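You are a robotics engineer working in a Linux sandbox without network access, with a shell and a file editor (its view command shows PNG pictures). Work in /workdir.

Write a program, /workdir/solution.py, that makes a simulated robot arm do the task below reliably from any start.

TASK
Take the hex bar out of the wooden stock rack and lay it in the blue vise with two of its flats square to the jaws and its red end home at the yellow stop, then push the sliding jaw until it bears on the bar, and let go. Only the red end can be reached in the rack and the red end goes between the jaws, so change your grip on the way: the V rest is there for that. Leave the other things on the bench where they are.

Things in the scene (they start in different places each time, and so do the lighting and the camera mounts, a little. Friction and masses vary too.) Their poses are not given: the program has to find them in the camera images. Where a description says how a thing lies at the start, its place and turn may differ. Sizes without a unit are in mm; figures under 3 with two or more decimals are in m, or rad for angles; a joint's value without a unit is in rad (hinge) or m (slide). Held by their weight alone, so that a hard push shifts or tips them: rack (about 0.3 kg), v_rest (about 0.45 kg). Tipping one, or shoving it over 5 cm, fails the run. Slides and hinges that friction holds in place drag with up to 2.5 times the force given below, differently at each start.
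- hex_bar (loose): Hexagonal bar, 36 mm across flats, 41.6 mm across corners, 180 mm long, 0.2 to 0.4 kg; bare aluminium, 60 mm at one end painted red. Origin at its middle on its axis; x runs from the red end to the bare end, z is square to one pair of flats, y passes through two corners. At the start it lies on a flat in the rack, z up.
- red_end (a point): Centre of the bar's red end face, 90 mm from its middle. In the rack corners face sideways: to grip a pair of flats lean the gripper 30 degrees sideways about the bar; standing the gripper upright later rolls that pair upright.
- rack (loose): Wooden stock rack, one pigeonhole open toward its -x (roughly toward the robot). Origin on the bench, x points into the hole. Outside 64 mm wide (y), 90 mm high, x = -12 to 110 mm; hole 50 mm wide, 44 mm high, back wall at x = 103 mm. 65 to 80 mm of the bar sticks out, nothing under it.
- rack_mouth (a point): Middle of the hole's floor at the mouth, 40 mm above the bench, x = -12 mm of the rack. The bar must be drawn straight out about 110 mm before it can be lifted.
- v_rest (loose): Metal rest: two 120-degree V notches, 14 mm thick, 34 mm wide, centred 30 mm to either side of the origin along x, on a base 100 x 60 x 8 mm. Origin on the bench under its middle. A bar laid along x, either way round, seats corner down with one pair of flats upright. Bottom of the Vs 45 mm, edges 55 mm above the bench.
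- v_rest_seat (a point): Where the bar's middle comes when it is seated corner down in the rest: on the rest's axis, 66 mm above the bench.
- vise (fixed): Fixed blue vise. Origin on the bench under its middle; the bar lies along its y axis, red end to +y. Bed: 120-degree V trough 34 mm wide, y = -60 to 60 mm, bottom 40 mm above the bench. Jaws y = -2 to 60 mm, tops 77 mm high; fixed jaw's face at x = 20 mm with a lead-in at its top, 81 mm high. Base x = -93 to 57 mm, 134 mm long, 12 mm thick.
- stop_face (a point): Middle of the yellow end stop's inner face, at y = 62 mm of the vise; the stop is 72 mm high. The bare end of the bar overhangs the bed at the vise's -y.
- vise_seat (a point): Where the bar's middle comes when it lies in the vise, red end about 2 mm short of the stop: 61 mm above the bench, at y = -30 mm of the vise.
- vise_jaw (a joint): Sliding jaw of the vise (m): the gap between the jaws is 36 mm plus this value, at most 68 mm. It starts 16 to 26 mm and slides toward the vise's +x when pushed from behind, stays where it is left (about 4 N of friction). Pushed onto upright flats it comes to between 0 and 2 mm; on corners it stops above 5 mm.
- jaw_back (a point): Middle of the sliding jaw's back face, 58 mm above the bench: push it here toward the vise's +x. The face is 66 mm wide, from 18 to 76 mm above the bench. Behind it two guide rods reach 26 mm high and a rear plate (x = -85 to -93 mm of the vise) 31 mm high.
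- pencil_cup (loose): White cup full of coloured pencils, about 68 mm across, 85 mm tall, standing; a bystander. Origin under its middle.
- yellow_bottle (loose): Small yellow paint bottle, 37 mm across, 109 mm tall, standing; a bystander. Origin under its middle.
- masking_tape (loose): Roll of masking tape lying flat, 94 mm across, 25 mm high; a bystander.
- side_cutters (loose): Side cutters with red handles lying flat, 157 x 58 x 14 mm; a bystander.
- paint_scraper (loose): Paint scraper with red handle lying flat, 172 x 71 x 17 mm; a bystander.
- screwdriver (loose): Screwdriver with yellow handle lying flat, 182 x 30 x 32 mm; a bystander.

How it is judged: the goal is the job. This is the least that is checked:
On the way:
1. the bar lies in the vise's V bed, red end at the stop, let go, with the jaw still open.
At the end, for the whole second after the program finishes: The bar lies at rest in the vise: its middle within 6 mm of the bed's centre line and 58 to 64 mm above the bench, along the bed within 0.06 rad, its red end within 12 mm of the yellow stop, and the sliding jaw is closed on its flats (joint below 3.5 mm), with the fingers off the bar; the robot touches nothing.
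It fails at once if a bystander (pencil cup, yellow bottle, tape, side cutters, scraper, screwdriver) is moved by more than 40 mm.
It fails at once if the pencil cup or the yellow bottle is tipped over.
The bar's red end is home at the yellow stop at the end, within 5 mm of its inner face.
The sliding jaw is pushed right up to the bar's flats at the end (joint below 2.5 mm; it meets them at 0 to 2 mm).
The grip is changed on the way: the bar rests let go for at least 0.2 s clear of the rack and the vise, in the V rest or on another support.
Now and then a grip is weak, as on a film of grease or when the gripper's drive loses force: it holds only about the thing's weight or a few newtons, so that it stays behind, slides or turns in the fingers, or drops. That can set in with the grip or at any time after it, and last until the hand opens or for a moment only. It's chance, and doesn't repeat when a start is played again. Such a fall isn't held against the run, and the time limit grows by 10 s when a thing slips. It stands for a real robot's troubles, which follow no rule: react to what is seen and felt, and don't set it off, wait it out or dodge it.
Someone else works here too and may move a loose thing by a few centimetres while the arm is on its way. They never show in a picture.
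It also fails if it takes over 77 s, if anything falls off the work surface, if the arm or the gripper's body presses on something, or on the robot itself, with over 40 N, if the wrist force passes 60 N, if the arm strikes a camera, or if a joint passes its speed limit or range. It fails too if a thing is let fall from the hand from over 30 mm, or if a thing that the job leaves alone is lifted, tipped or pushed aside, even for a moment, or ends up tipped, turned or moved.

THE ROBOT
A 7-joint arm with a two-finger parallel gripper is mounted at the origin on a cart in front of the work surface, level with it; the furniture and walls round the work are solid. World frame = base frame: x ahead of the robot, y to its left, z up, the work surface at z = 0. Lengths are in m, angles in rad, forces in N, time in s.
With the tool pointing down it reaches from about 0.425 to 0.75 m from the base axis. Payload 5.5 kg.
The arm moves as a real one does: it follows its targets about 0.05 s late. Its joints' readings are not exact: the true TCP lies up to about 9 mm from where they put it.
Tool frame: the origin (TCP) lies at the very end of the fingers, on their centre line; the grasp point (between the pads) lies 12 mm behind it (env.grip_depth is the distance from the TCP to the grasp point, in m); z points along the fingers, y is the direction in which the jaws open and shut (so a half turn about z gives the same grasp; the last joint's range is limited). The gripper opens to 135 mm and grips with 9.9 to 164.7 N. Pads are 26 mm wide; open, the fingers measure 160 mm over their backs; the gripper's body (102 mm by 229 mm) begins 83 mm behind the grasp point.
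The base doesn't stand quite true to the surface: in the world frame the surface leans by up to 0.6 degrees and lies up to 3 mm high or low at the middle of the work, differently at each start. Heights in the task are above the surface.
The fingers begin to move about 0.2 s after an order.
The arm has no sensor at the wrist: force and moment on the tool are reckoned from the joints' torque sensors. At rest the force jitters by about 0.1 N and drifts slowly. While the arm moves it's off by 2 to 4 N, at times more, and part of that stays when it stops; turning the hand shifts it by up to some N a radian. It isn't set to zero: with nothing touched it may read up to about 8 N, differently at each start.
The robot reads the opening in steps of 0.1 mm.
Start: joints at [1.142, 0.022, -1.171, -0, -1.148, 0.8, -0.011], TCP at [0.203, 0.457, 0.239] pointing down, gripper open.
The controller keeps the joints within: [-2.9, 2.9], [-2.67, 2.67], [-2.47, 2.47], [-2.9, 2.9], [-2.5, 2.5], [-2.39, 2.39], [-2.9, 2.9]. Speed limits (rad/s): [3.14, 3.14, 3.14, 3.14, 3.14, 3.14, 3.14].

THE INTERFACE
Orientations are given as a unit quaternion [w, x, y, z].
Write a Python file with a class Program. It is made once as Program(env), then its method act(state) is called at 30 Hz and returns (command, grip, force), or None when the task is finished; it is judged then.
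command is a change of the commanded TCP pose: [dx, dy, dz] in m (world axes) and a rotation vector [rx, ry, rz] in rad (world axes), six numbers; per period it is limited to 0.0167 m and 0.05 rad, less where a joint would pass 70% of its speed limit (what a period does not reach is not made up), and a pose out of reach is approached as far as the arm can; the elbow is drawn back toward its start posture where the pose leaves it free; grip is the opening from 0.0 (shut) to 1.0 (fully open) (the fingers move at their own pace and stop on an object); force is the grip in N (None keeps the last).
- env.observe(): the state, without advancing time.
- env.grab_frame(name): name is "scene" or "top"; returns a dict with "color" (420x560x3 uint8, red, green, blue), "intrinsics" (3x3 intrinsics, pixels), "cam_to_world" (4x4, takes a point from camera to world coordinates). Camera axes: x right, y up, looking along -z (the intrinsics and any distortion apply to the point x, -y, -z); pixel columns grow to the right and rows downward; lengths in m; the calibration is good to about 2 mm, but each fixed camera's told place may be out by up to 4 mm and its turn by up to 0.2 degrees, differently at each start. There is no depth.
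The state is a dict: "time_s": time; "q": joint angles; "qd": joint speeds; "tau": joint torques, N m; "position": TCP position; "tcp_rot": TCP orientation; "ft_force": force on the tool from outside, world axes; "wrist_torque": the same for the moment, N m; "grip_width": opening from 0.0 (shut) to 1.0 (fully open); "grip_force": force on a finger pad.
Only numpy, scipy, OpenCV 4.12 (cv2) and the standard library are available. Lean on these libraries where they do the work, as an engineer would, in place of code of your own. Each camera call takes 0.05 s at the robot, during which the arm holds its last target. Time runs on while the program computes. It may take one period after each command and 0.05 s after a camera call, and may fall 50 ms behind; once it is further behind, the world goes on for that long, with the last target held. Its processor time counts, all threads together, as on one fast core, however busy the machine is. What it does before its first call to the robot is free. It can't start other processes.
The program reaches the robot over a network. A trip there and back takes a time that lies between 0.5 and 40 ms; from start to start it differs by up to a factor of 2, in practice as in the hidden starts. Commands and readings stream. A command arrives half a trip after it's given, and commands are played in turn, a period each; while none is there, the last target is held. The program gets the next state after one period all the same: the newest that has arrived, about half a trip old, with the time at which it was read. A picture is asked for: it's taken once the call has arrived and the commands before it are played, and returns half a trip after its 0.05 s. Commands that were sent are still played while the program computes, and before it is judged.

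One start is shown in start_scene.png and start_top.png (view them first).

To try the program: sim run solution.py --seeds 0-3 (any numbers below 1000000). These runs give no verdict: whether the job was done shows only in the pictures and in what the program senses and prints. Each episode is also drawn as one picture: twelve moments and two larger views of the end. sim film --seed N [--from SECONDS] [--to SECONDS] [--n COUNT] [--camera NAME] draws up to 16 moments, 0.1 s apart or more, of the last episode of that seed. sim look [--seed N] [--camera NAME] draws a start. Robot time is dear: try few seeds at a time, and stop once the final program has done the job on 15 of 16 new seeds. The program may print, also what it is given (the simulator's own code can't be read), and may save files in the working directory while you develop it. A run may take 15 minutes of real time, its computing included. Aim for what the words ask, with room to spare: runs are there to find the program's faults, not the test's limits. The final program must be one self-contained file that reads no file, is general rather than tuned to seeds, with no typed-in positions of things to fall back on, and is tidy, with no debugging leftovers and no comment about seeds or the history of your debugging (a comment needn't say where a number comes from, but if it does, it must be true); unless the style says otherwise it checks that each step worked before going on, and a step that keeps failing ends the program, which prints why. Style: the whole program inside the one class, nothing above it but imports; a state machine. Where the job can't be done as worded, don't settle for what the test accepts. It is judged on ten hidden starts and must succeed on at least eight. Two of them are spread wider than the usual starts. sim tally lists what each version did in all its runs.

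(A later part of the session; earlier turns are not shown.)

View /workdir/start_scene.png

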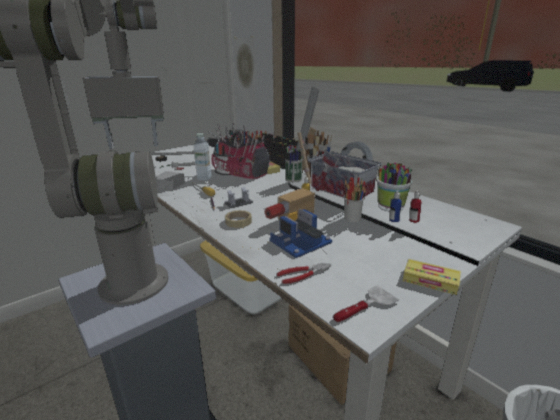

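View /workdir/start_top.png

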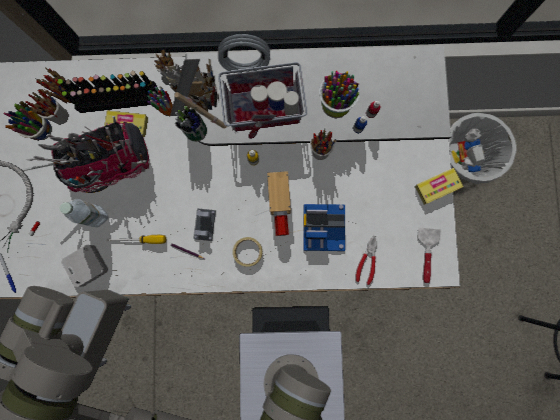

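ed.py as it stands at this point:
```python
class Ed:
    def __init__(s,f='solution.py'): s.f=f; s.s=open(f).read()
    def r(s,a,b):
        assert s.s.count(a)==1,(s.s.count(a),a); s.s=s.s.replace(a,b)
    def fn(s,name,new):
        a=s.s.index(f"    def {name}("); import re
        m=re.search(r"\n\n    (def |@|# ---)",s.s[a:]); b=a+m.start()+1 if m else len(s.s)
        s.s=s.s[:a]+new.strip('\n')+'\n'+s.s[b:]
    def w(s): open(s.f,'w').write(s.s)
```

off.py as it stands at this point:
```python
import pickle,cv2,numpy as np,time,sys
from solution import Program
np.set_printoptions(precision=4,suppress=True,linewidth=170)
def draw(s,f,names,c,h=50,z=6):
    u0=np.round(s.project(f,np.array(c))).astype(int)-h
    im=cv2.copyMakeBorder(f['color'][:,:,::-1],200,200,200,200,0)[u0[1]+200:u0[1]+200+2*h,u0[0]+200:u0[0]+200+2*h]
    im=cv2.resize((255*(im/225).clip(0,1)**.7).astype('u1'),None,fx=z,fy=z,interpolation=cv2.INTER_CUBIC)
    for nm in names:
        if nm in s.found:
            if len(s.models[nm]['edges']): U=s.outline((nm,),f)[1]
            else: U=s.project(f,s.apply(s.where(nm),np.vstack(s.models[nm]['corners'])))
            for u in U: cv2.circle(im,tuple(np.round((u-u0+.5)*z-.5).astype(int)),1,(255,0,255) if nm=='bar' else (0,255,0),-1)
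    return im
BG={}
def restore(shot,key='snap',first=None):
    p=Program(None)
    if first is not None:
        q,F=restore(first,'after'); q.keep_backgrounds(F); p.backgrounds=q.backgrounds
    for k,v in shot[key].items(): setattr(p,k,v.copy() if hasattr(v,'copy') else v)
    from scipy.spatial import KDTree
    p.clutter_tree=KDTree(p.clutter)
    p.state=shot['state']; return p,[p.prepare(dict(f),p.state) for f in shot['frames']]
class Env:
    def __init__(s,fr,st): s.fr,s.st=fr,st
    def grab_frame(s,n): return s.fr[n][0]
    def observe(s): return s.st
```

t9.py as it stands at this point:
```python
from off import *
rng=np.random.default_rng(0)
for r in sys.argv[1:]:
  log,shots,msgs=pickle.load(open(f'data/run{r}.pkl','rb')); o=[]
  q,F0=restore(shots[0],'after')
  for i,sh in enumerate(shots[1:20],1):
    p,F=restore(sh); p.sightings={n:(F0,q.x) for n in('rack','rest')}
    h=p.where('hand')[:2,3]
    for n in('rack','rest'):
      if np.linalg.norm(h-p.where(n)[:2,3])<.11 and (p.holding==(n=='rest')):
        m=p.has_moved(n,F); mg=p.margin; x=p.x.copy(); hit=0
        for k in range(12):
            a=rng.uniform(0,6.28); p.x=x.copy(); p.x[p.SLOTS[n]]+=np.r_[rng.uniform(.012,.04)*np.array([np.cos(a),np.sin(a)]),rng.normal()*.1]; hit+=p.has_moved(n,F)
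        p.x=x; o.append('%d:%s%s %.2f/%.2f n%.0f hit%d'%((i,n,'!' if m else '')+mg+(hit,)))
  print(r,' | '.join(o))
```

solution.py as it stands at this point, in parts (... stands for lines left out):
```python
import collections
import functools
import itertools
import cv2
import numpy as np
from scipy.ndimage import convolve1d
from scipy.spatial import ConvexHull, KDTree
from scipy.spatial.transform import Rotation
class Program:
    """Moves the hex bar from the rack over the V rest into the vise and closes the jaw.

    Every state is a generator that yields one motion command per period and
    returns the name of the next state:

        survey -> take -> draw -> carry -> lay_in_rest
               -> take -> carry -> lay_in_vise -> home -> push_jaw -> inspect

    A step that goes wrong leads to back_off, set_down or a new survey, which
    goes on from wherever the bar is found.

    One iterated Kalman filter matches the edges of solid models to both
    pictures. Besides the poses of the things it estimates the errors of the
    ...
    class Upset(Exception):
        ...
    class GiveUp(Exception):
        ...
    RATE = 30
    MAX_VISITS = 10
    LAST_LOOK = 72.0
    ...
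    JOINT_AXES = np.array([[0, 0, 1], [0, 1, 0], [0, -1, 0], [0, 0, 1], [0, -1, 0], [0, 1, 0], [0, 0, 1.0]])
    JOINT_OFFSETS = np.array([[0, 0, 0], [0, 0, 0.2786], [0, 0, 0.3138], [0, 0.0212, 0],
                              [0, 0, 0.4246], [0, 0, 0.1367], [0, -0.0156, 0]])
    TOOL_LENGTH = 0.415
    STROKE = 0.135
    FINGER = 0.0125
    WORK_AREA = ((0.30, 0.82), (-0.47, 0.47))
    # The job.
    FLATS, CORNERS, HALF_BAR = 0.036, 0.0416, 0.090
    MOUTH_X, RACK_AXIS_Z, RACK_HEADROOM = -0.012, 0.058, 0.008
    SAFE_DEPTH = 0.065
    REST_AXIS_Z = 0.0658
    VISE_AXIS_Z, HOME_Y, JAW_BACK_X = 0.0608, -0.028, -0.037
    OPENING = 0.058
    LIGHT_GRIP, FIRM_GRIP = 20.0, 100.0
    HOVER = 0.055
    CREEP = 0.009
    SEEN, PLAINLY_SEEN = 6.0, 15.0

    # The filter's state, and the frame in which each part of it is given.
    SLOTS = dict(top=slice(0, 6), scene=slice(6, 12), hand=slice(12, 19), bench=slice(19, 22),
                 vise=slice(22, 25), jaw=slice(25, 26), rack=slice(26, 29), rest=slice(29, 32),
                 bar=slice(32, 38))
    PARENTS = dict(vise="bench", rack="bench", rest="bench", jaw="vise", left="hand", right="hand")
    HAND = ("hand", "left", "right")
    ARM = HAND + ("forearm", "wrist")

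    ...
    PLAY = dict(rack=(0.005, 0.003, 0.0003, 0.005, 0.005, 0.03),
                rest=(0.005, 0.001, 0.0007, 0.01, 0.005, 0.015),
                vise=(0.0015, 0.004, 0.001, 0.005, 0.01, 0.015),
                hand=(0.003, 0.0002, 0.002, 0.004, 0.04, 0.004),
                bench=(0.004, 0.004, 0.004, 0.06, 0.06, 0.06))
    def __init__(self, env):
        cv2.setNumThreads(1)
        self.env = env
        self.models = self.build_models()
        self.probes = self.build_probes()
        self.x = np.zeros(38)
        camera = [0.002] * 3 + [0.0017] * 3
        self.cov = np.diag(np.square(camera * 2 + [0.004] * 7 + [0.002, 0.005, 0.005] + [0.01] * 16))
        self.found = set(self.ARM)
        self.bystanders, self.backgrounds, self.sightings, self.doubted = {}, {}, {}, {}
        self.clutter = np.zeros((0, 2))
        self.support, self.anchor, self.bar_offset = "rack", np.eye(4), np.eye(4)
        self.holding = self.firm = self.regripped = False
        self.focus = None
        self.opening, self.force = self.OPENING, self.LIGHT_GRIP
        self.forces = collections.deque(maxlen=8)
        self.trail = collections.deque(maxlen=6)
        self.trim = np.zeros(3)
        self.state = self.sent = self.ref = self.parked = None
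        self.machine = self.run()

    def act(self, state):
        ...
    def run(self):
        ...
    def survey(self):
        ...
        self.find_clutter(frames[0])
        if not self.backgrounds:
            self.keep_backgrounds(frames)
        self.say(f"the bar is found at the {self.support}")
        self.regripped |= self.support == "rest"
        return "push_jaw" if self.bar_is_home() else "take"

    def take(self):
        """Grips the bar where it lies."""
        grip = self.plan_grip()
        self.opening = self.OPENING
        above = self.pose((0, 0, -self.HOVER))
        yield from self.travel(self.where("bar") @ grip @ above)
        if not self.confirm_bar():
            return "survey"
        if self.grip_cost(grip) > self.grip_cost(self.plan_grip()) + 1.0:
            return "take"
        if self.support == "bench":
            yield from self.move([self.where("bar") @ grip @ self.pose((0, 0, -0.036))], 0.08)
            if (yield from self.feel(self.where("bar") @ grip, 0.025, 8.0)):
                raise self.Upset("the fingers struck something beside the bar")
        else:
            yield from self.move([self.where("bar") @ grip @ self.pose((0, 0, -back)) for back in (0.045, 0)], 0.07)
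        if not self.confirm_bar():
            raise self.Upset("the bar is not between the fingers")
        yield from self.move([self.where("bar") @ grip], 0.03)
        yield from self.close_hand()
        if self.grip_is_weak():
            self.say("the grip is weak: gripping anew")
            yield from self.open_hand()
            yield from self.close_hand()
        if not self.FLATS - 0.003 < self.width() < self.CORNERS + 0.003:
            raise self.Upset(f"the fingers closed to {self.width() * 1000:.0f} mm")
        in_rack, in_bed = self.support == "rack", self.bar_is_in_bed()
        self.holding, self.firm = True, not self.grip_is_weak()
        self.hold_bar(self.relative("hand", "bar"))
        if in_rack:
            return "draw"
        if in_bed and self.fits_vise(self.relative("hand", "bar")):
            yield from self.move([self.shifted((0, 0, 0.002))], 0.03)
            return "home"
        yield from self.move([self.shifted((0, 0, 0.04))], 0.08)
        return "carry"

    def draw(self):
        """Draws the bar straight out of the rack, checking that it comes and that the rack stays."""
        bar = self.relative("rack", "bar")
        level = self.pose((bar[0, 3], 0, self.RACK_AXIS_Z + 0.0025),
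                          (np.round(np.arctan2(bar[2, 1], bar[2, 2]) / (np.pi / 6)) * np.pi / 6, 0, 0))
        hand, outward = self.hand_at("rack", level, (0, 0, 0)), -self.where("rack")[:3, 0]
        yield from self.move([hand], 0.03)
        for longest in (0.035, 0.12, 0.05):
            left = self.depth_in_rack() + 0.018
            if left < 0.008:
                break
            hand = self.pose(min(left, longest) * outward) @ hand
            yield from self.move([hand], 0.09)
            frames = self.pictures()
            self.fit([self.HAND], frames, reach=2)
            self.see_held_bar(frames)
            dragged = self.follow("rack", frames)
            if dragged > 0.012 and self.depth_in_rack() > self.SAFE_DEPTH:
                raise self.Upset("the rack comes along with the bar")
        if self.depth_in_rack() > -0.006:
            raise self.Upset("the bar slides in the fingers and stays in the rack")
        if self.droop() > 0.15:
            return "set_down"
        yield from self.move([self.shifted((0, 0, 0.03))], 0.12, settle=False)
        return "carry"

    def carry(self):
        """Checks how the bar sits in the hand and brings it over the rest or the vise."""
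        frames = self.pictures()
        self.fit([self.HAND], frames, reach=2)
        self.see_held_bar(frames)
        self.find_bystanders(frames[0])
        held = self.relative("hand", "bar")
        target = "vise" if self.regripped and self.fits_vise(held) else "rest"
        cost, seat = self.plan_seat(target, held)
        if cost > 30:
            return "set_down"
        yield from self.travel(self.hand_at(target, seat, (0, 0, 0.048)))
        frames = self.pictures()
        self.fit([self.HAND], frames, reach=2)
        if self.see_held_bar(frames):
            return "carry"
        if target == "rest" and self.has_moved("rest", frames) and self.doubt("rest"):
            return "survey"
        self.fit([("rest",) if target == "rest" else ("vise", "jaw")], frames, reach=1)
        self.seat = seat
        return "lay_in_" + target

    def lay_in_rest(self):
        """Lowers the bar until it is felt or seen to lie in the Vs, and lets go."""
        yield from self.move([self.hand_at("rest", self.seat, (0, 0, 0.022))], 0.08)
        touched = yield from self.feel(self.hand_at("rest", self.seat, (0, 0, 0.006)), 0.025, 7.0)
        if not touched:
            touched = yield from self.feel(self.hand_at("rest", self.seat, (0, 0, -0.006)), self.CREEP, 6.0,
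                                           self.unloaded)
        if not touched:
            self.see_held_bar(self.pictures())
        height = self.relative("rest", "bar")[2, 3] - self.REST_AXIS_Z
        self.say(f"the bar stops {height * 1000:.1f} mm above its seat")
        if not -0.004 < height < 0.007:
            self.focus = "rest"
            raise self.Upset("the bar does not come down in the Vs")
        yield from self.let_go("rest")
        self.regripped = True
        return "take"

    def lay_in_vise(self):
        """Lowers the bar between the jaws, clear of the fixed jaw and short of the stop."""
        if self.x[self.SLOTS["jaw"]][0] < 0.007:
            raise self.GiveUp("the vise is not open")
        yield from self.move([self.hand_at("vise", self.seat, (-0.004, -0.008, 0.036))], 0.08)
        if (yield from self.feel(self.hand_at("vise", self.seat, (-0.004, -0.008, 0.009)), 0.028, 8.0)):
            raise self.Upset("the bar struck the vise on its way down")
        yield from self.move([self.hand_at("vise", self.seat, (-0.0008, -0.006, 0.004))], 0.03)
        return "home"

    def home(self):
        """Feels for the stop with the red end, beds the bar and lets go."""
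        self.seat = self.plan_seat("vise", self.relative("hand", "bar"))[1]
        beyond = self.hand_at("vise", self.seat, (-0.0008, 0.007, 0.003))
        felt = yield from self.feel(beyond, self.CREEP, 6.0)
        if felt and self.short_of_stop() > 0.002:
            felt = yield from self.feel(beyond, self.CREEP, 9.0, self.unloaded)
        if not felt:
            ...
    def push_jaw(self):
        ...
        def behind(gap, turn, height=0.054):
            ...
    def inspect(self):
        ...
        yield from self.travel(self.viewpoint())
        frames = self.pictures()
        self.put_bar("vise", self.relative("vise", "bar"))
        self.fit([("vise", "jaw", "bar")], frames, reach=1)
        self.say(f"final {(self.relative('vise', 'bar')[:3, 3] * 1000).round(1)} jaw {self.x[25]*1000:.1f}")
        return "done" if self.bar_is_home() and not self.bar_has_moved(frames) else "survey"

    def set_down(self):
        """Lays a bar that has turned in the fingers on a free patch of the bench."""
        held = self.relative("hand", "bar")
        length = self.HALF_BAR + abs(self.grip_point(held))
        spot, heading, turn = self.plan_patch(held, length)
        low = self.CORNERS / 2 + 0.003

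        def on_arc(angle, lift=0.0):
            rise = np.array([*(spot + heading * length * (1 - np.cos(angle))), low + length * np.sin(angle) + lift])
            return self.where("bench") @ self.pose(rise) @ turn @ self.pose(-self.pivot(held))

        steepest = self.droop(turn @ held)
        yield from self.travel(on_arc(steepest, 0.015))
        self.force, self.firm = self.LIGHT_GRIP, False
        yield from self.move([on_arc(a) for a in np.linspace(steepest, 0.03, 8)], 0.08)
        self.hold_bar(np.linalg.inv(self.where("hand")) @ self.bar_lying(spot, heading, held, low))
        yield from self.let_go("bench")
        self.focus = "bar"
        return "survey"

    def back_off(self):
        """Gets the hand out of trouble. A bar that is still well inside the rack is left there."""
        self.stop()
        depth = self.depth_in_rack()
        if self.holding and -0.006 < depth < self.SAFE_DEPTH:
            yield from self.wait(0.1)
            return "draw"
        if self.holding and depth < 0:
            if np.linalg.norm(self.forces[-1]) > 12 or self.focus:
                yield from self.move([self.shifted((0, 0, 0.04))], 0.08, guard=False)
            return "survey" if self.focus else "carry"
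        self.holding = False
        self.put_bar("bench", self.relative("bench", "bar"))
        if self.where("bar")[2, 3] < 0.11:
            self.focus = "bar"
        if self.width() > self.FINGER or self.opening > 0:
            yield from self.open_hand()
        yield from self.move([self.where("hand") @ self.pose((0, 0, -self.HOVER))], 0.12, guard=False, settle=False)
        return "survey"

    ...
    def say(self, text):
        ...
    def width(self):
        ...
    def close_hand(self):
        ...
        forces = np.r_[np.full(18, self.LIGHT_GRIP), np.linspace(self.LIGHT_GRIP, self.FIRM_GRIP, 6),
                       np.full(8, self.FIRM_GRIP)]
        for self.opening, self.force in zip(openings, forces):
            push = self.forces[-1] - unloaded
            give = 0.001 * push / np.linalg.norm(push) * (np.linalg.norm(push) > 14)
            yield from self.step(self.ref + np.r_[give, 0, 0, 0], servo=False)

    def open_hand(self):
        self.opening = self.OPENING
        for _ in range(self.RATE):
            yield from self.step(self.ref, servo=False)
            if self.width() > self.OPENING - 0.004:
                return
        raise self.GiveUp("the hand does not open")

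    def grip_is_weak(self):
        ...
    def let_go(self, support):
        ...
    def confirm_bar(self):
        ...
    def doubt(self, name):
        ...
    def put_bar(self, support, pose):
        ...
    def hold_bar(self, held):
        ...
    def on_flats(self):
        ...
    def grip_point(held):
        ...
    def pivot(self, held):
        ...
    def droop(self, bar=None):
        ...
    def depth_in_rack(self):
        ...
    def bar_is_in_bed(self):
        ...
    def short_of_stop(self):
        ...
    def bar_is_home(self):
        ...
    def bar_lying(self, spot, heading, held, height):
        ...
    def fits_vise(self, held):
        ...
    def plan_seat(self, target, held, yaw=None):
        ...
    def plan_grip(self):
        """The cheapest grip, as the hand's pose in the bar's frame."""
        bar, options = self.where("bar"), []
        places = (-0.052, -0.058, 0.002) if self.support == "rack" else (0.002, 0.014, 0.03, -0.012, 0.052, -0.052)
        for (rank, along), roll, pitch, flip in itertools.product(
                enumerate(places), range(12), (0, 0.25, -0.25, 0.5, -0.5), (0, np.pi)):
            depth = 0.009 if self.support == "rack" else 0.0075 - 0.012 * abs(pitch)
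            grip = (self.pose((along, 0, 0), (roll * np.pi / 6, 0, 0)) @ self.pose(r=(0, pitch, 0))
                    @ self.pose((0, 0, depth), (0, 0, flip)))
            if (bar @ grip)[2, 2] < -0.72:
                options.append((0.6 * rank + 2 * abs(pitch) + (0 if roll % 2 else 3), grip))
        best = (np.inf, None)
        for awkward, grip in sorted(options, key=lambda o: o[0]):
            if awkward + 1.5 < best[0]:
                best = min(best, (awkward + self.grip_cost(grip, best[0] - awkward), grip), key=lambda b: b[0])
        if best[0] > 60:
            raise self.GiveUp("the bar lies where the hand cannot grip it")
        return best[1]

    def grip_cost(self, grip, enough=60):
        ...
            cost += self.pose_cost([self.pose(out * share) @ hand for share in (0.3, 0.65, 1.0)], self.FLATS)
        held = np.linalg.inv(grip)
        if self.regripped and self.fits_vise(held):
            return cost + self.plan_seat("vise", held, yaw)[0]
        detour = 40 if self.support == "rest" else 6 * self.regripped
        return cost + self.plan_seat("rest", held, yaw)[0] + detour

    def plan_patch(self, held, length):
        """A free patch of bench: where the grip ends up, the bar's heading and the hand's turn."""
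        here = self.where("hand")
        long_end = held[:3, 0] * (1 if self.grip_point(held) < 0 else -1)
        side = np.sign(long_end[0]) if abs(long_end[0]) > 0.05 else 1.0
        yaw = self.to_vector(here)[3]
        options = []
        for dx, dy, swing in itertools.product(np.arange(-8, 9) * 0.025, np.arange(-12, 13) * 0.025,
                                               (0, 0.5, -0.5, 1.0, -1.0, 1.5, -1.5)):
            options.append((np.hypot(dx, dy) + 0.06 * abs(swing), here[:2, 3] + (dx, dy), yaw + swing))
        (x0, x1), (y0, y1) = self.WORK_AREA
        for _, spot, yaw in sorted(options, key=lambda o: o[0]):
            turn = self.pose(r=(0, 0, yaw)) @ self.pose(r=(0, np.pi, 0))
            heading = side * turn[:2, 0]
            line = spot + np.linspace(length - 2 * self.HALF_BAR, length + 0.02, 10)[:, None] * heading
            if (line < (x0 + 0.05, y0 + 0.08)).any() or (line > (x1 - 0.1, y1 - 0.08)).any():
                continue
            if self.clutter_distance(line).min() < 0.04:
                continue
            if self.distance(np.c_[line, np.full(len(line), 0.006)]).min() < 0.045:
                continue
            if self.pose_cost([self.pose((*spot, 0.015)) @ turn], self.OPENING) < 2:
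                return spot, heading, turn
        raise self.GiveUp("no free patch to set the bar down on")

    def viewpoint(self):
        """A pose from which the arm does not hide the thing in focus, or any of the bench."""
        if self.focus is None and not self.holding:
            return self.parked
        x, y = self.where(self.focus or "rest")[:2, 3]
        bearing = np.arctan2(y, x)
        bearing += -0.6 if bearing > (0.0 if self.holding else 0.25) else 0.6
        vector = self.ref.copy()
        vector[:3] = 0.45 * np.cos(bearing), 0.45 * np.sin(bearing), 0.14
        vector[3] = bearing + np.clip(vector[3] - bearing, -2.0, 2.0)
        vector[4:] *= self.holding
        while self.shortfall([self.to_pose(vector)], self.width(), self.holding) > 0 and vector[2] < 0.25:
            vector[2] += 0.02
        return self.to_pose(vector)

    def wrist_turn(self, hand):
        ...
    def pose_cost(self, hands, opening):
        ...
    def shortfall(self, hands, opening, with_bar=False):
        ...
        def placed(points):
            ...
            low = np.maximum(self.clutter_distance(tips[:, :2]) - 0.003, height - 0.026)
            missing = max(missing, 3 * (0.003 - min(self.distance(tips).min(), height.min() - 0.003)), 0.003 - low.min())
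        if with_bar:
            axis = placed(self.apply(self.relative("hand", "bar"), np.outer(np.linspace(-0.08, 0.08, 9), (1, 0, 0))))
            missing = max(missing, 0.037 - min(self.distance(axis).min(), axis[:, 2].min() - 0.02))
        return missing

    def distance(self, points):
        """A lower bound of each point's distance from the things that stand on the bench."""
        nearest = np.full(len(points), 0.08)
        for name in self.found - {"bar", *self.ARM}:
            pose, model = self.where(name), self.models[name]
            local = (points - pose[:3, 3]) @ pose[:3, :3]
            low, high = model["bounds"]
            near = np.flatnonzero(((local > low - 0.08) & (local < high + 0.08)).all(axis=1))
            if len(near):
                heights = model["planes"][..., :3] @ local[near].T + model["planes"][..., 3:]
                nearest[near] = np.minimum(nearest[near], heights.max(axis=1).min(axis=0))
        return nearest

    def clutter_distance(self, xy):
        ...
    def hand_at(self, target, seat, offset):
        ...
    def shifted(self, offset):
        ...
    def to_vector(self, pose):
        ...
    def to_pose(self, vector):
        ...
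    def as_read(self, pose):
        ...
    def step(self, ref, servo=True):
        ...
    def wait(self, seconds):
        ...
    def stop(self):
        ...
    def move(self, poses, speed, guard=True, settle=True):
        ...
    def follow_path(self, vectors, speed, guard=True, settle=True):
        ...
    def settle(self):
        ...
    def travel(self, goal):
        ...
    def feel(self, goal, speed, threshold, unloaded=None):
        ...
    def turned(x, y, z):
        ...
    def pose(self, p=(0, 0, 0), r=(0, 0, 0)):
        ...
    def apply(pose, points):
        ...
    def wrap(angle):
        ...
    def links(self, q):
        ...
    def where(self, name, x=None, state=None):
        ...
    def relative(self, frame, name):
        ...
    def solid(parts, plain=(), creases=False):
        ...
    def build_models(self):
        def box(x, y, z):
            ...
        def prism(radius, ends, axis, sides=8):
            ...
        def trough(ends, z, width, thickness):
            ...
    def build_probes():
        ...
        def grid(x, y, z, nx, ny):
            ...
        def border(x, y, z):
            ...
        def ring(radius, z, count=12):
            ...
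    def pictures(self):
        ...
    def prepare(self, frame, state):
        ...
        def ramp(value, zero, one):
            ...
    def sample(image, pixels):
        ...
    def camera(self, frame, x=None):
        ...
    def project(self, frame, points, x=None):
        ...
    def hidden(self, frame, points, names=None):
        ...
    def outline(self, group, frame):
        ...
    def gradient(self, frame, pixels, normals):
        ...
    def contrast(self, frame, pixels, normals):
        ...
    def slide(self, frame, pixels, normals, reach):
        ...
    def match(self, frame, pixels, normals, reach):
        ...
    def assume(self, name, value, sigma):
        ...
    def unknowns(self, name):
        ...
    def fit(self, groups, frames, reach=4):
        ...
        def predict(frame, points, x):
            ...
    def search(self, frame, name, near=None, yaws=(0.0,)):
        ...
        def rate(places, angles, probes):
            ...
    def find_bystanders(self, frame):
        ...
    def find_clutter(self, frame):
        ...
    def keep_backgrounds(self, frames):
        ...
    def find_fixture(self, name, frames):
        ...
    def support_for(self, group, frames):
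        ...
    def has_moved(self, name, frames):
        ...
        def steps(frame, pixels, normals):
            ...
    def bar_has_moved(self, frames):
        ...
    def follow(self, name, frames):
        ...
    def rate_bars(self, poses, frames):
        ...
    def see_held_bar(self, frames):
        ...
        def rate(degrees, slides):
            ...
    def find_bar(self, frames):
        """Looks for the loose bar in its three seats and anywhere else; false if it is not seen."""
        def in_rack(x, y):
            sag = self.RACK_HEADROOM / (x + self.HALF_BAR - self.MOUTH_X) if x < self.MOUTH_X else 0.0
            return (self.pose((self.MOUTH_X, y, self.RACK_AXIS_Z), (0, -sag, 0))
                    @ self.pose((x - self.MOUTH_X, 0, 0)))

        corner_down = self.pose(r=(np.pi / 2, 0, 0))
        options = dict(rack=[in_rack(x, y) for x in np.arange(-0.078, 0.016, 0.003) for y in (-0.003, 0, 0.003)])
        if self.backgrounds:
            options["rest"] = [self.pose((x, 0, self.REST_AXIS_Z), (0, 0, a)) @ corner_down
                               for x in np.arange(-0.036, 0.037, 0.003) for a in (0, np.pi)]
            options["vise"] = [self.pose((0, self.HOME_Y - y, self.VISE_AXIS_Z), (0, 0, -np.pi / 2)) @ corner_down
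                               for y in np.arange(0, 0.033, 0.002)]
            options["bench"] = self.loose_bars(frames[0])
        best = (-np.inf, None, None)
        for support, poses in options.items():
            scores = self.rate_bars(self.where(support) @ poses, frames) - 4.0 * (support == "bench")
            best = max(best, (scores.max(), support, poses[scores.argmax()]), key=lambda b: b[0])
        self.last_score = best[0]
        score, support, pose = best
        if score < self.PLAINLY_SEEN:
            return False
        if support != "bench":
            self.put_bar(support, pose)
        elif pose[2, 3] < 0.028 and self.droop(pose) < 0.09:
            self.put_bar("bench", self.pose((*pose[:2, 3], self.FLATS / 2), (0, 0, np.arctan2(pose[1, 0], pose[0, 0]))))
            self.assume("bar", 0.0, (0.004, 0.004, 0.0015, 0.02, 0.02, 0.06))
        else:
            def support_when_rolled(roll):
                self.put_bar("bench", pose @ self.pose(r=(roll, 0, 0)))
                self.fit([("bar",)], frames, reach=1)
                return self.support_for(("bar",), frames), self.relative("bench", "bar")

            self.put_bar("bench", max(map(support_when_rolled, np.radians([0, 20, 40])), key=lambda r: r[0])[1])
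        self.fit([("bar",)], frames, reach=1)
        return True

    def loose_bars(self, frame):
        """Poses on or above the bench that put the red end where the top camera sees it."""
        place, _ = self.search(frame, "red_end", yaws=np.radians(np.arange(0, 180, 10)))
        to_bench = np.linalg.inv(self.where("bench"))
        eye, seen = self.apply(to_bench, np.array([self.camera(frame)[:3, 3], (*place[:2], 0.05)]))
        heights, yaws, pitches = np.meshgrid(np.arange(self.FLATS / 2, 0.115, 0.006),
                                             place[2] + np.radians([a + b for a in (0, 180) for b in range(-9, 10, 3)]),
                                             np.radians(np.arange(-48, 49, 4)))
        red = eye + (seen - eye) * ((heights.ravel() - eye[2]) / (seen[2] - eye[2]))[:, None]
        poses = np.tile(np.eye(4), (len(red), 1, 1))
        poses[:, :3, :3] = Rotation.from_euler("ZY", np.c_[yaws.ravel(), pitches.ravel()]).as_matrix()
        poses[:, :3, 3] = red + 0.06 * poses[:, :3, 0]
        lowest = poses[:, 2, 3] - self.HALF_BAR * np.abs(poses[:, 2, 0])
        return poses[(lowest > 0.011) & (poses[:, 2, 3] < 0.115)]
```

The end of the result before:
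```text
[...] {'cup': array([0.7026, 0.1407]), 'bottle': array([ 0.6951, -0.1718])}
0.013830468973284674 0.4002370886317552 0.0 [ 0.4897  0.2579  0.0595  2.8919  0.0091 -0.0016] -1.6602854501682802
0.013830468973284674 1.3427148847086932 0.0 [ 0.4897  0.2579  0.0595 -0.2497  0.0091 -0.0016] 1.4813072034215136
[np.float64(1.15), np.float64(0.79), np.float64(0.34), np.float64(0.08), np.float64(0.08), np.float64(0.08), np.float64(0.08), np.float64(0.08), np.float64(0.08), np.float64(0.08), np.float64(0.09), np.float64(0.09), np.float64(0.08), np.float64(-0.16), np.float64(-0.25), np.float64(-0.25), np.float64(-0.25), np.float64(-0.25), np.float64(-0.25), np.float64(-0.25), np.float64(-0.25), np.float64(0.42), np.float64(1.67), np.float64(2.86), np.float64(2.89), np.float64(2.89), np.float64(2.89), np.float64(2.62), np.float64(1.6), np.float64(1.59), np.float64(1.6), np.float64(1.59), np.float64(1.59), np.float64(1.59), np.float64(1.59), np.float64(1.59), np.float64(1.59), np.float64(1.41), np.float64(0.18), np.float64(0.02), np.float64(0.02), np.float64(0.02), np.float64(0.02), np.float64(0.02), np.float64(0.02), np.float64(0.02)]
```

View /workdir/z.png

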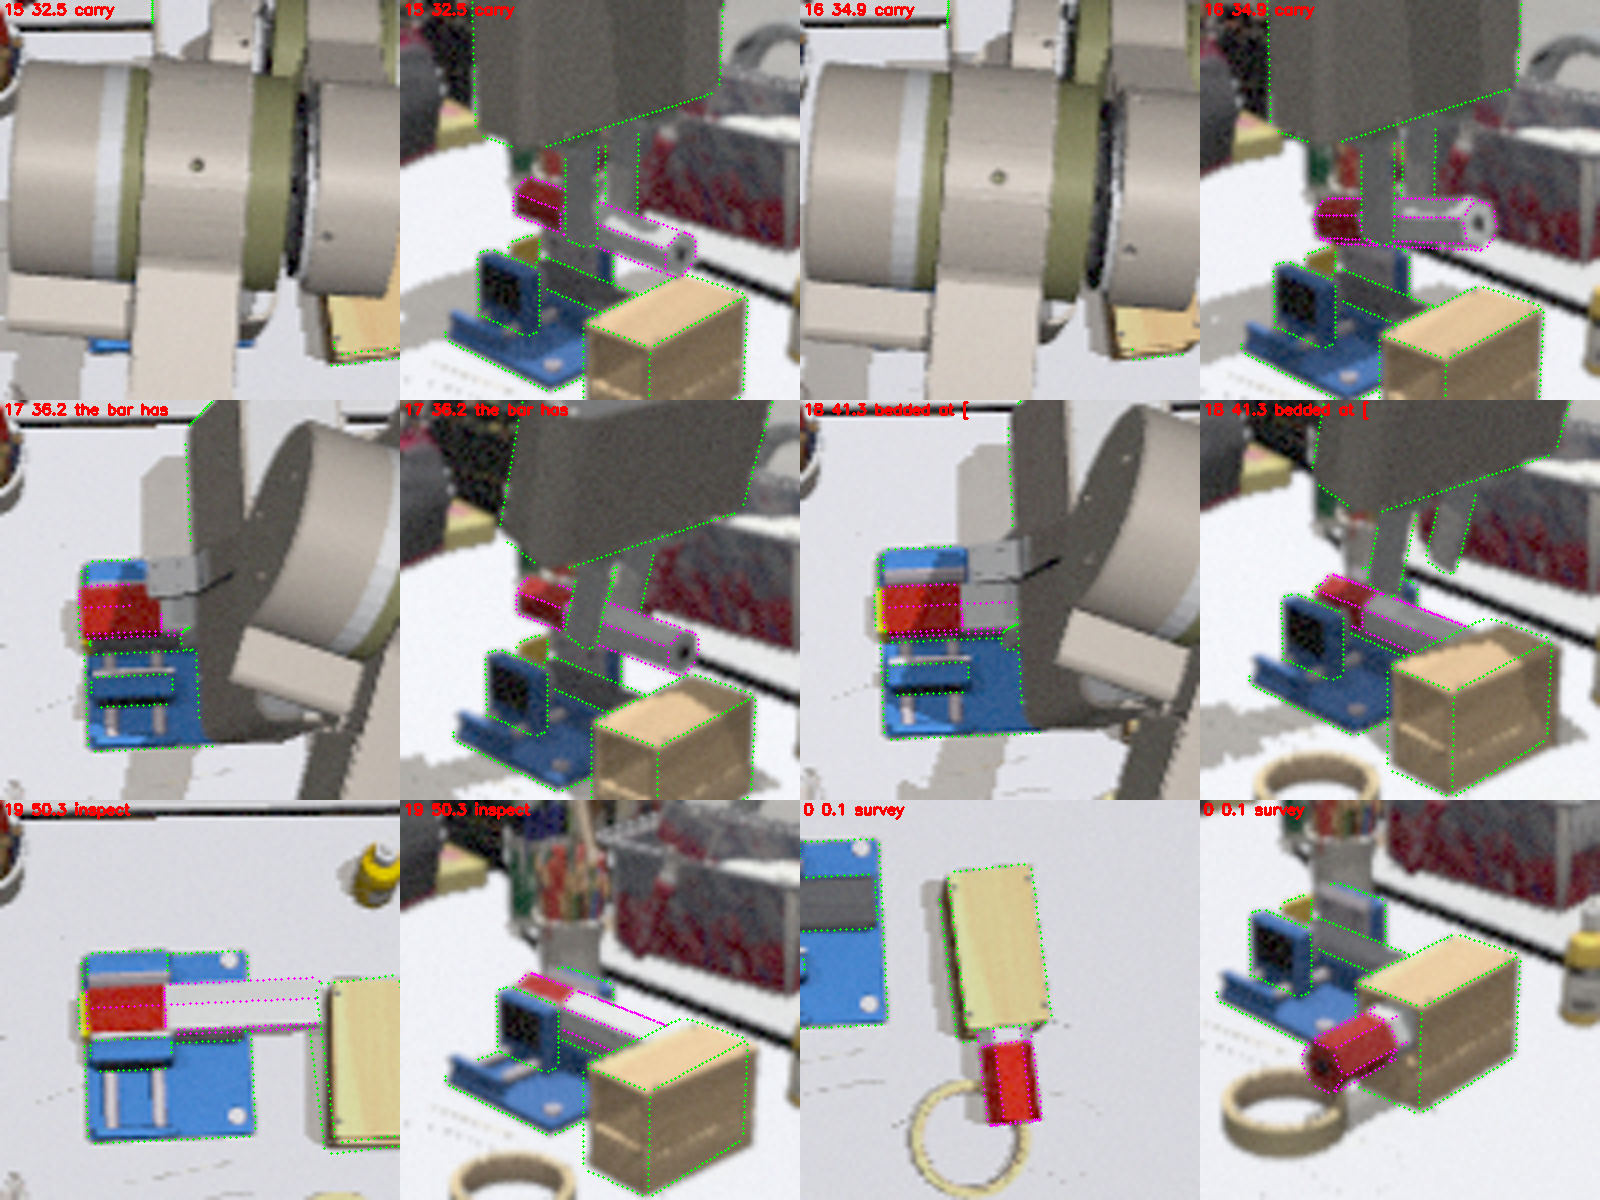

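```bash
cd /workdir; python3 - <<'E'
from ed import Ed
e=Ed()
e.fn("take",'''
    def take(self):
        """Grips the bar where it lies."""
        if self.in_the_way():
            return "make_room"
        grip = self.plan_grip()
        self.opening = self.OPENING

        def backed(distance):
            return self.where("bar") @ grip @ self.pose((0, 0, -distance))

        yield from self.travel(backed(self.HOVER))
        if not self.confirm_bar():
            return "survey"
        if self.grip_cost(grip) > self.grip_cost(self.plan_grip()) + 2.0:
            return "take"
        if self.support == "bench":
            yield from self.move([backed(0.036)], 0.08)
            deeper = min(0.006 * self.misses, 0.012)
            if (yield from self.feel(backed(-deeper), 0.025, 8.0)):
                deeper = (np.linalg.inv(grip) @ self.relative("bar", "hand"))[2, 3] - 0.002
                if deeper < -0.007:
                    raise self.Upset("the fingers strike something beside the bar")
            yield from self.move([backed(-deeper)], 0.03)
        else:
            yield from self.move([backed(0.045), backed(0)], 0.07)
            if not self.confirm_bar():
                raise self.Upset("the bar is not between the fingers")
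            yield from self.move([backed(0)], 0.03)
        yield from self.close_hand()
        if self.grip_is_weak() and self.width() > self.FLATS - 0.003:
            self.say("the grip is weak: gripping anew")
            yield from self.open_hand()
            yield from self.close_hand()
        if not self.FLATS - 0.003 < self.width() < self.CORNERS + 0.003:
            self.misses += 1
            raise self.Upset(f"the fingers close to {self.width() * 1000:.0f} mm")
        in_rack, in_bed = self.support == "rack", self.bar_is_in_bed()
        self.holding, self.firm, self.misses = True, not self.grip_is_weak(), 0
        self.hold_bar(self.relative("hand", "bar"))
        self.gripped = self.relative("hand", "bar")
        if in_rack:
            return "draw"
        if in_bed and self.fits_vise(self.gripped):
            yield from self.move([self.shifted((0, 0, 0.002))], 0.03)
            return "home"
        yield from self.move([self.shifted((0, 0, 0.04))], 0.08)
        return "carry"

    def make_room(self):
        """Slides the rack or the rest just far enough for the bar's bare end to pass on its way into the vise."""
        name = self.in_the_way()
        shift = self.plan_shift(name)
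        self.say(f"the {name} is in the bar's way: sliding it {np.linalg.norm(shift) * 1000:.0f} mm")
        places, height, width = self.HANDLES[name]
        self.opening, self.force = width + 0.024, self.LIGHT_GRIP
        grips = [self.pose((x, 0, height), (0, 0, yaw)) @ self.pose(r=(0, np.pi, 0)) for x in places for yaw in (0, np.pi)]
        grip = min(grips, key=lambda g: self.pose_cost([self.where(name) @ g], self.opening)
                   + 0.3 * abs(self.to_vector(self.where(name) @ g)[3] - self.ref[3]))
        above = self.pose((0, 0, -self.HOVER))
        yield from self.travel(self.where(name) @ grip @ above)
        frames = self.pictures()
        self.fit([self.HAND], frames, reach=2)
        if self.has_moved(name, frames) and self.doubt(name):
            return "survey"
        yield from self.move([self.where(name) @ grip], 0.07)
        self.opening = width - 0.01
        yield from self.wait(0.6)
        if abs(self.width() - width) > 0.007:
            raise self.Upset(f"the fingers do not close on the {name}")
        yield from self.move([self.pose((*shift, 0.0005)) @ self.where(name) @ grip], 0.03)
        self.x[self.SLOTS[name]][:2] += shift
        self.moved[name] += np.linalg.norm(shift)
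        yield from self.open_hand(width + 0.024)
        yield from self.move([self.where("hand") @ above], 0.12)
        frames = self.pictures()
        self.follow(name, frames)
        self.sightings[name] = (frames, self.x.copy())
        return "take"
''')
e.r('''    def open_hand(self):
        self.opening = self.OPENING
''','''    def open_hand(self, opening=OPENING):
        self.opening = opening
''')
e.r("if self.width() > self.OPENING - 0.004:","if self.width() > opening - 0.004:")
e.r('''        if self.width() > self.FINGER or self.opening > 0:
            yield from self.open_hand()
''','''        if self.width() > self.FINGER or self.opening > 0:
            yield from self.open_hand(max(self.OPENING, self.opening + 0.02 * (self.width() > self.OPENING + 0.002)))
''')
e.r("        self.focus = None\n        self.opening","        self.focus = self.gripped = self.seat = self.unloaded = None\n        self.misses, self.moved = 0, collections.Counter()\n        self.opening")
e.r("    CREEP = 0.009\n",'''    CREEP = 0.009
    # Where a loose fixture can be held to slide it: places along its x, height and width.
    HANDLES = dict(rack=((0.049, 0.02, 0.08), 0.06, 0.064), rest=((-0.03, 0.03), 0.035, 0.034))
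    MAX_SHIFT = 0.036
''')
e.r('''        cost, seat = self.plan_seat(target, held)
        if cost > 30:
            return "set_down"
        yield from self.travel(self.hand_at(target, seat, (0, 0, 0.048)))
''','''        cost, seat = self.plan_seat(target, held)
        overhung = abs(self.grip_point(held)) > 0.025
        if cost > 30 or overhung and held[:3, 0] @ self.gripped[:3, 0] < np.cos(0.17):
            return "set_down"
        # A bar held by its end may droop on the way, so it is kept higher until it has been seen again.
        yield from self.travel(self.hand_at(target, seat, (0, 0, 0.1 if overhung and target == "rest" else 0.058)))
''')
e.r('''        yield from self.move([self.hand_at("rest", self.seat, (0, 0, 0.022))], 0.08)''','''        yield from self.move([self.hand_at("rest", self.seat, (0, 0, 0.022))], 0.1)''')
e.fn("lay_in_vise",'''
    def lay_in_vise(self):
        """Lowers the bar between the jaws, clear of the fixed jaw and short of the stop."""
        if self.x[self.SLOTS["jaw"]][0] < 0.007:
            raise self.GiveUp("the vise is not open")
        short = np.clip(self.room_behind_vise(self.found - {"vise", "jaw"}) / 2, 0.003, 0.008)
        yield from self.move([self.hand_at("vise", self.seat, (-0.004, -short, z)) for z in (0.055, 0.038)], 0.07)
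        if (yield from self.feel(self.hand_at("vise", self.seat, (-0.004, -short, 0.009)), 0.028, 8.0)):
            self.focus = None if self.struck_before else "vise"
            raise self.Upset("the bar strikes something on its way down")
        yield from self.move([self.hand_at("vise", self.seat, (-0.0008, -min(short, 0.006), 0.004))], 0.03)
        return "home"
'''.replace("            self.focus = None if self.struck_before else \"vise\"\n",""))
e.fn("set_down",'''
    def set_down(self):
        """Lays a bar that has turned in the fingers on a free patch of the bench.

        The low end is stood on the bench, and the hand sinks on an arc round it
        while the bar turns back between loosened fingers.
        """
        held = self.relative("hand", "bar")
        spot, heading, turn = self.plan_patch(held)
        radius = self.CORNERS / 2

        def measure():
            long_end = -np.sign(self.grip_point(held)) * (turn @ held)[:3, 0]
            return np.arctan2(abs(long_end[2]), long_end[:2] @ heading), self.HALF_BAR + abs(self.grip_point(held))

        def on_arc(angle, lift):
            xy = spot + heading * (length * (1 - np.cos(angle)) + radius * np.sin(angle))
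            z = length * np.sin(angle) + radius * abs(np.cos(angle)) + lift
            return self.where("bench") @ self.pose((*xy, z)) @ turn @ self.pose(-self.pivot(held))

        slope, length = measure()
        slope = max(slope, self.droop())
        yield from self.travel(on_arc(slope if slope < 0.8 else np.pi / 2, 0.025))
        self.see_held_bar(self.pictures())
        held = self.relative("hand", "bar")
        slope, length = measure()
        yield from self.move([on_arc(slope, 0.01)], 0.08)
        self.force, self.firm = self.LOOSE_GRIP, False
        yield from self.feel(on_arc(slope, 0.0), 0.025, 6.0)
        yield from self.move([on_arc(a, 0.002 * (a < 0.1)) for a in np.linspace(slope, 0.0, 10)[1:]], 0.1)
        self.put_bar("hand", np.linalg.inv(self.where("hand")) @ self.bar_lying(spot, heading, held, radius))
        yield from self.let_go("bench")
        self.focus = "bar"
        return "survey"
''')
e.r("LIGHT_GRIP, FIRM_GRIP = 20.0, 100.0","LOOSE_GRIP, LIGHT_GRIP, FIRM_GRIP = 12.0, 20.0, 100.0")
e.r("    def plan_patch(self, held, length):","    def plan_patch(self, held):")
e.r('''        here = self.where("hand")
        long_end''','''        here, length = self.where("hand"), self.HALF_BAR + abs(self.grip_point(held))
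        long_end''')
e.r('''            depth = 0.009 if self.support == "rack" else 0.0075 - 0.012 * abs(pitch)
''','''            depth = 0.009 if self.support in ("rack", "bench") else 0.0075 - 0.01 * abs(pitch)
''')
e.r('''            if (bar @ grip)[2, 2] < -0.72:
                options.append((0.6 * rank + 2 * abs(pitch) + (0 if roll % 2 else 3), grip))
''','''            hand = bar @ grip
            if hand[2, 2] < -0.72:
                # Off the bench the jaws should close level; elsewhere they should close on flats.
                unsuited = 12 * abs(hand[2, 1]) if self.support == "bench" else 0 if roll % 2 else 3
                options.append((0.6 * rank + 2 * abs(pitch) + unsuited, grip))
''')
e.r("if awkward + 1.5 < best[0]:","if awkward < best[0]:")
e.r('''    def viewpoint(self):''','''    def room_behind_vise(self, names, shift=(0, 0)):
        """The room that some things, if shifted, leave round the bare end of the bar in the vise."""
        end = np.mgrid[-0.022:0.021:0.006, self.HOME_Y - self.HALF_BAR:-0.07:0.008, 0.05:0.09:0.03].reshape(3, -1).T
        return self.distance(self.apply(self.where("vise"), end) - (*shift, 0), names).min()

    def in_the_way(self):
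        """The empty rack or rest, if it stands where the bar is to go and may still be shifted."""
        for name in self.HANDLES:
            if name != self.support and self.room_behind_vise({name}) < 0.006 and self.plan_shift(name) is not None:
                return name
        return None

    def plan_shift(self, name):
        """The shortest shift that makes room for the bar and brings the thing no closer to others."""
        (x0, y0, _), (x1, y1, _) = self.models[name]["bounds"]
        footprint = self.apply(self.where(name), np.mgrid[x0:x1:12j, y0:y1:7j, 0.006:0.007].reshape(3, -1).T)

        def room(shift):
            points = footprint + (*shift, 0)
            return min(self.distance(points, self.found - {name}).min(), self.clutter_distance(points[:, :2]).min())

        for length in np.arange(0.006, self.MAX_SHIFT - self.moved[name], 0.003):
            shifts = [length * np.array([np.cos(a), np.sin(a)]) for a in np.arange(16) * np.pi / 8]
            shifts = [s for s in shifts if self.room_behind_vise({name}, s) > 0.012 and room(s) >= min(room((0, 0)), 0.008)]
            if shifts:
                return max(shifts, key=lambda s: self.room_behind_vise({name}, s))
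        return None

    def viewpoint(self):''')
e.r('''    def distance(self, points):''','''    def distance(self, points, names=None):''')
e.r('''        for name in self.found - {"bar", *self.ARM}:
            pose, model = self.where(name), self.models[name]''','''        for name in (self.found if names is None else names) - {"bar", *self.ARM}:
            pose, model = self.where(name), self.models[name]''')
e.r('''        lowest = poses[:, 2, 3] - self.HALF_BAR * np.abs(poses[:, 2, 0])
        return poses[(lowest > 0.011) & (poses[:, 2, 3] < 0.115)]
''','''        axes = poses[:, None, :3, 3] + np.linspace(-0.09, 0.09, 12)[:, None] * poses[:, None, :3, 0]
        keep = axes[..., 2].min(axis=1) > 0.011
        poses, axes = poses[keep], axes[keep].reshape(-1, 3)
        gaps = np.minimum(axes[:, 2], self.distance(self.apply(self.where("bench"), axes))).reshape(len(poses), -1)
        on_clutter = ((self.clutter_distance(axes[:, :2]) < 0.012) & (axes[:, 2] < 0.055)).reshape(gaps.shape)
        borne = (gaps < self.CORNERS / 2 + 0.003) | on_clutter
        return poses[(gaps.min(axis=1) > 0.008) & borne[:, :6].any(axis=1) & borne[:, 6:].any(axis=1)]
''')
e.r('"""Poses on or above the bench that put the red end where the top camera sees it."""','"""Poses that put the red end where the top camera sees it, with something under each half of the bar."""')
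e.r('''        for support, poses in options.items():
            scores''','''        for support, poses in options.items():
            if not len(poses):
                continue
            scores''')
e.w()
E
python3 - <<'E'
from off import *
for r,I in((6,(10,13,16)),(7,(11,)),(0,(10,12))):
  log,shots,msgs=pickle.load(open(f'data/run{r}.pkl','rb'))
  for i in I:
    p,F=restore(shots[i],first=shots[0]); p.found.discard('bar'); t=time.time(); p.find_bar(F); t=time.time()-t; b=p.relative('bench','bar'); g=p.plan_grip(); print(r,i,t,p.last_score,b[:3,3],b[2,:3],g[:3,3],p.to_vector(p.where('bar')@g),p.grip_cost(g))
for r in (1,5):
    log,shots,msgs=pickle.load(open(f'data/run{r}.pkl','rb')); p,F=restore(shots[0],'after'); p.support='rest'; t=time.time(); print(p.in_the_way(),p.room_behind_vise({'rack'}),p.plan_shift('rack'),time.time()-t)
E
```

```text
6 10 0.363375186920166 47.74689641386112 [0.6719 0.0924 0.0303] [0.1112 0.6879 0.7172] [ 0.014  -0.0045 -0.0078] [ 0.6849  0.0846  0.0249  2.4734  0.1239 -0.2317] 4.930651067151441
6 13 0.19879817962646484 46.078203575690765 [0.6715 0.0924 0.0296] [ 0.1084 -0.092   0.9898] [ 0.0278 -0.     -0.0087] [0.6932 0.0735 0.0257 2.4382 0.0264 0.1724] 8.795741232251494
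6 16 0.19915223121643066 47.73275945913656 [0.6716 0.0943 0.03  ] [0.0983 0.6905 0.7166] [ 0.03   -0.0045 -0.0078] [ 0.6978  0.0779  0.0259 -0.6172  0.1464 -0.2152] 4.447929752655428
7 11 0.13368821144104004 50.12941436944281 [ 0.5227 -0.029   0.0182] [-0.0034 -0.0038  1.    ] [ 0.002 -0.    -0.009] [ 0.5218 -0.0308  0.0093  1.1299  0.0165 -0.0012] 0.9641677767748881
0 10 0.1325845718383789 62.904332170051944 [ 0.5361 -0.0072  0.0185] [-0.0021 -0.0157  0.9999] [ 0.002 -0.    -0.009] [ 0.5381 -0.0075  0.0096 -0.0879 -0.0119  0.0068] 7.169407855039421
0 12 0.12924599647521973 65.66671101937379 [ 0.5363 -0.0069  0.0185] [ 0.0009 -0.0168  0.9999] [ 0.002 -0.    -0.009] [ 0.5383 -0.0072  0.0096 -0.0882 -0.0123  0.0049] 6.7961207521863
rack -0.002913518891222898 [0.018 0.   ] 0.028745651245117188
rack -0.003626391569632157 [-0.    -0.018] 0.027242422103881836
```

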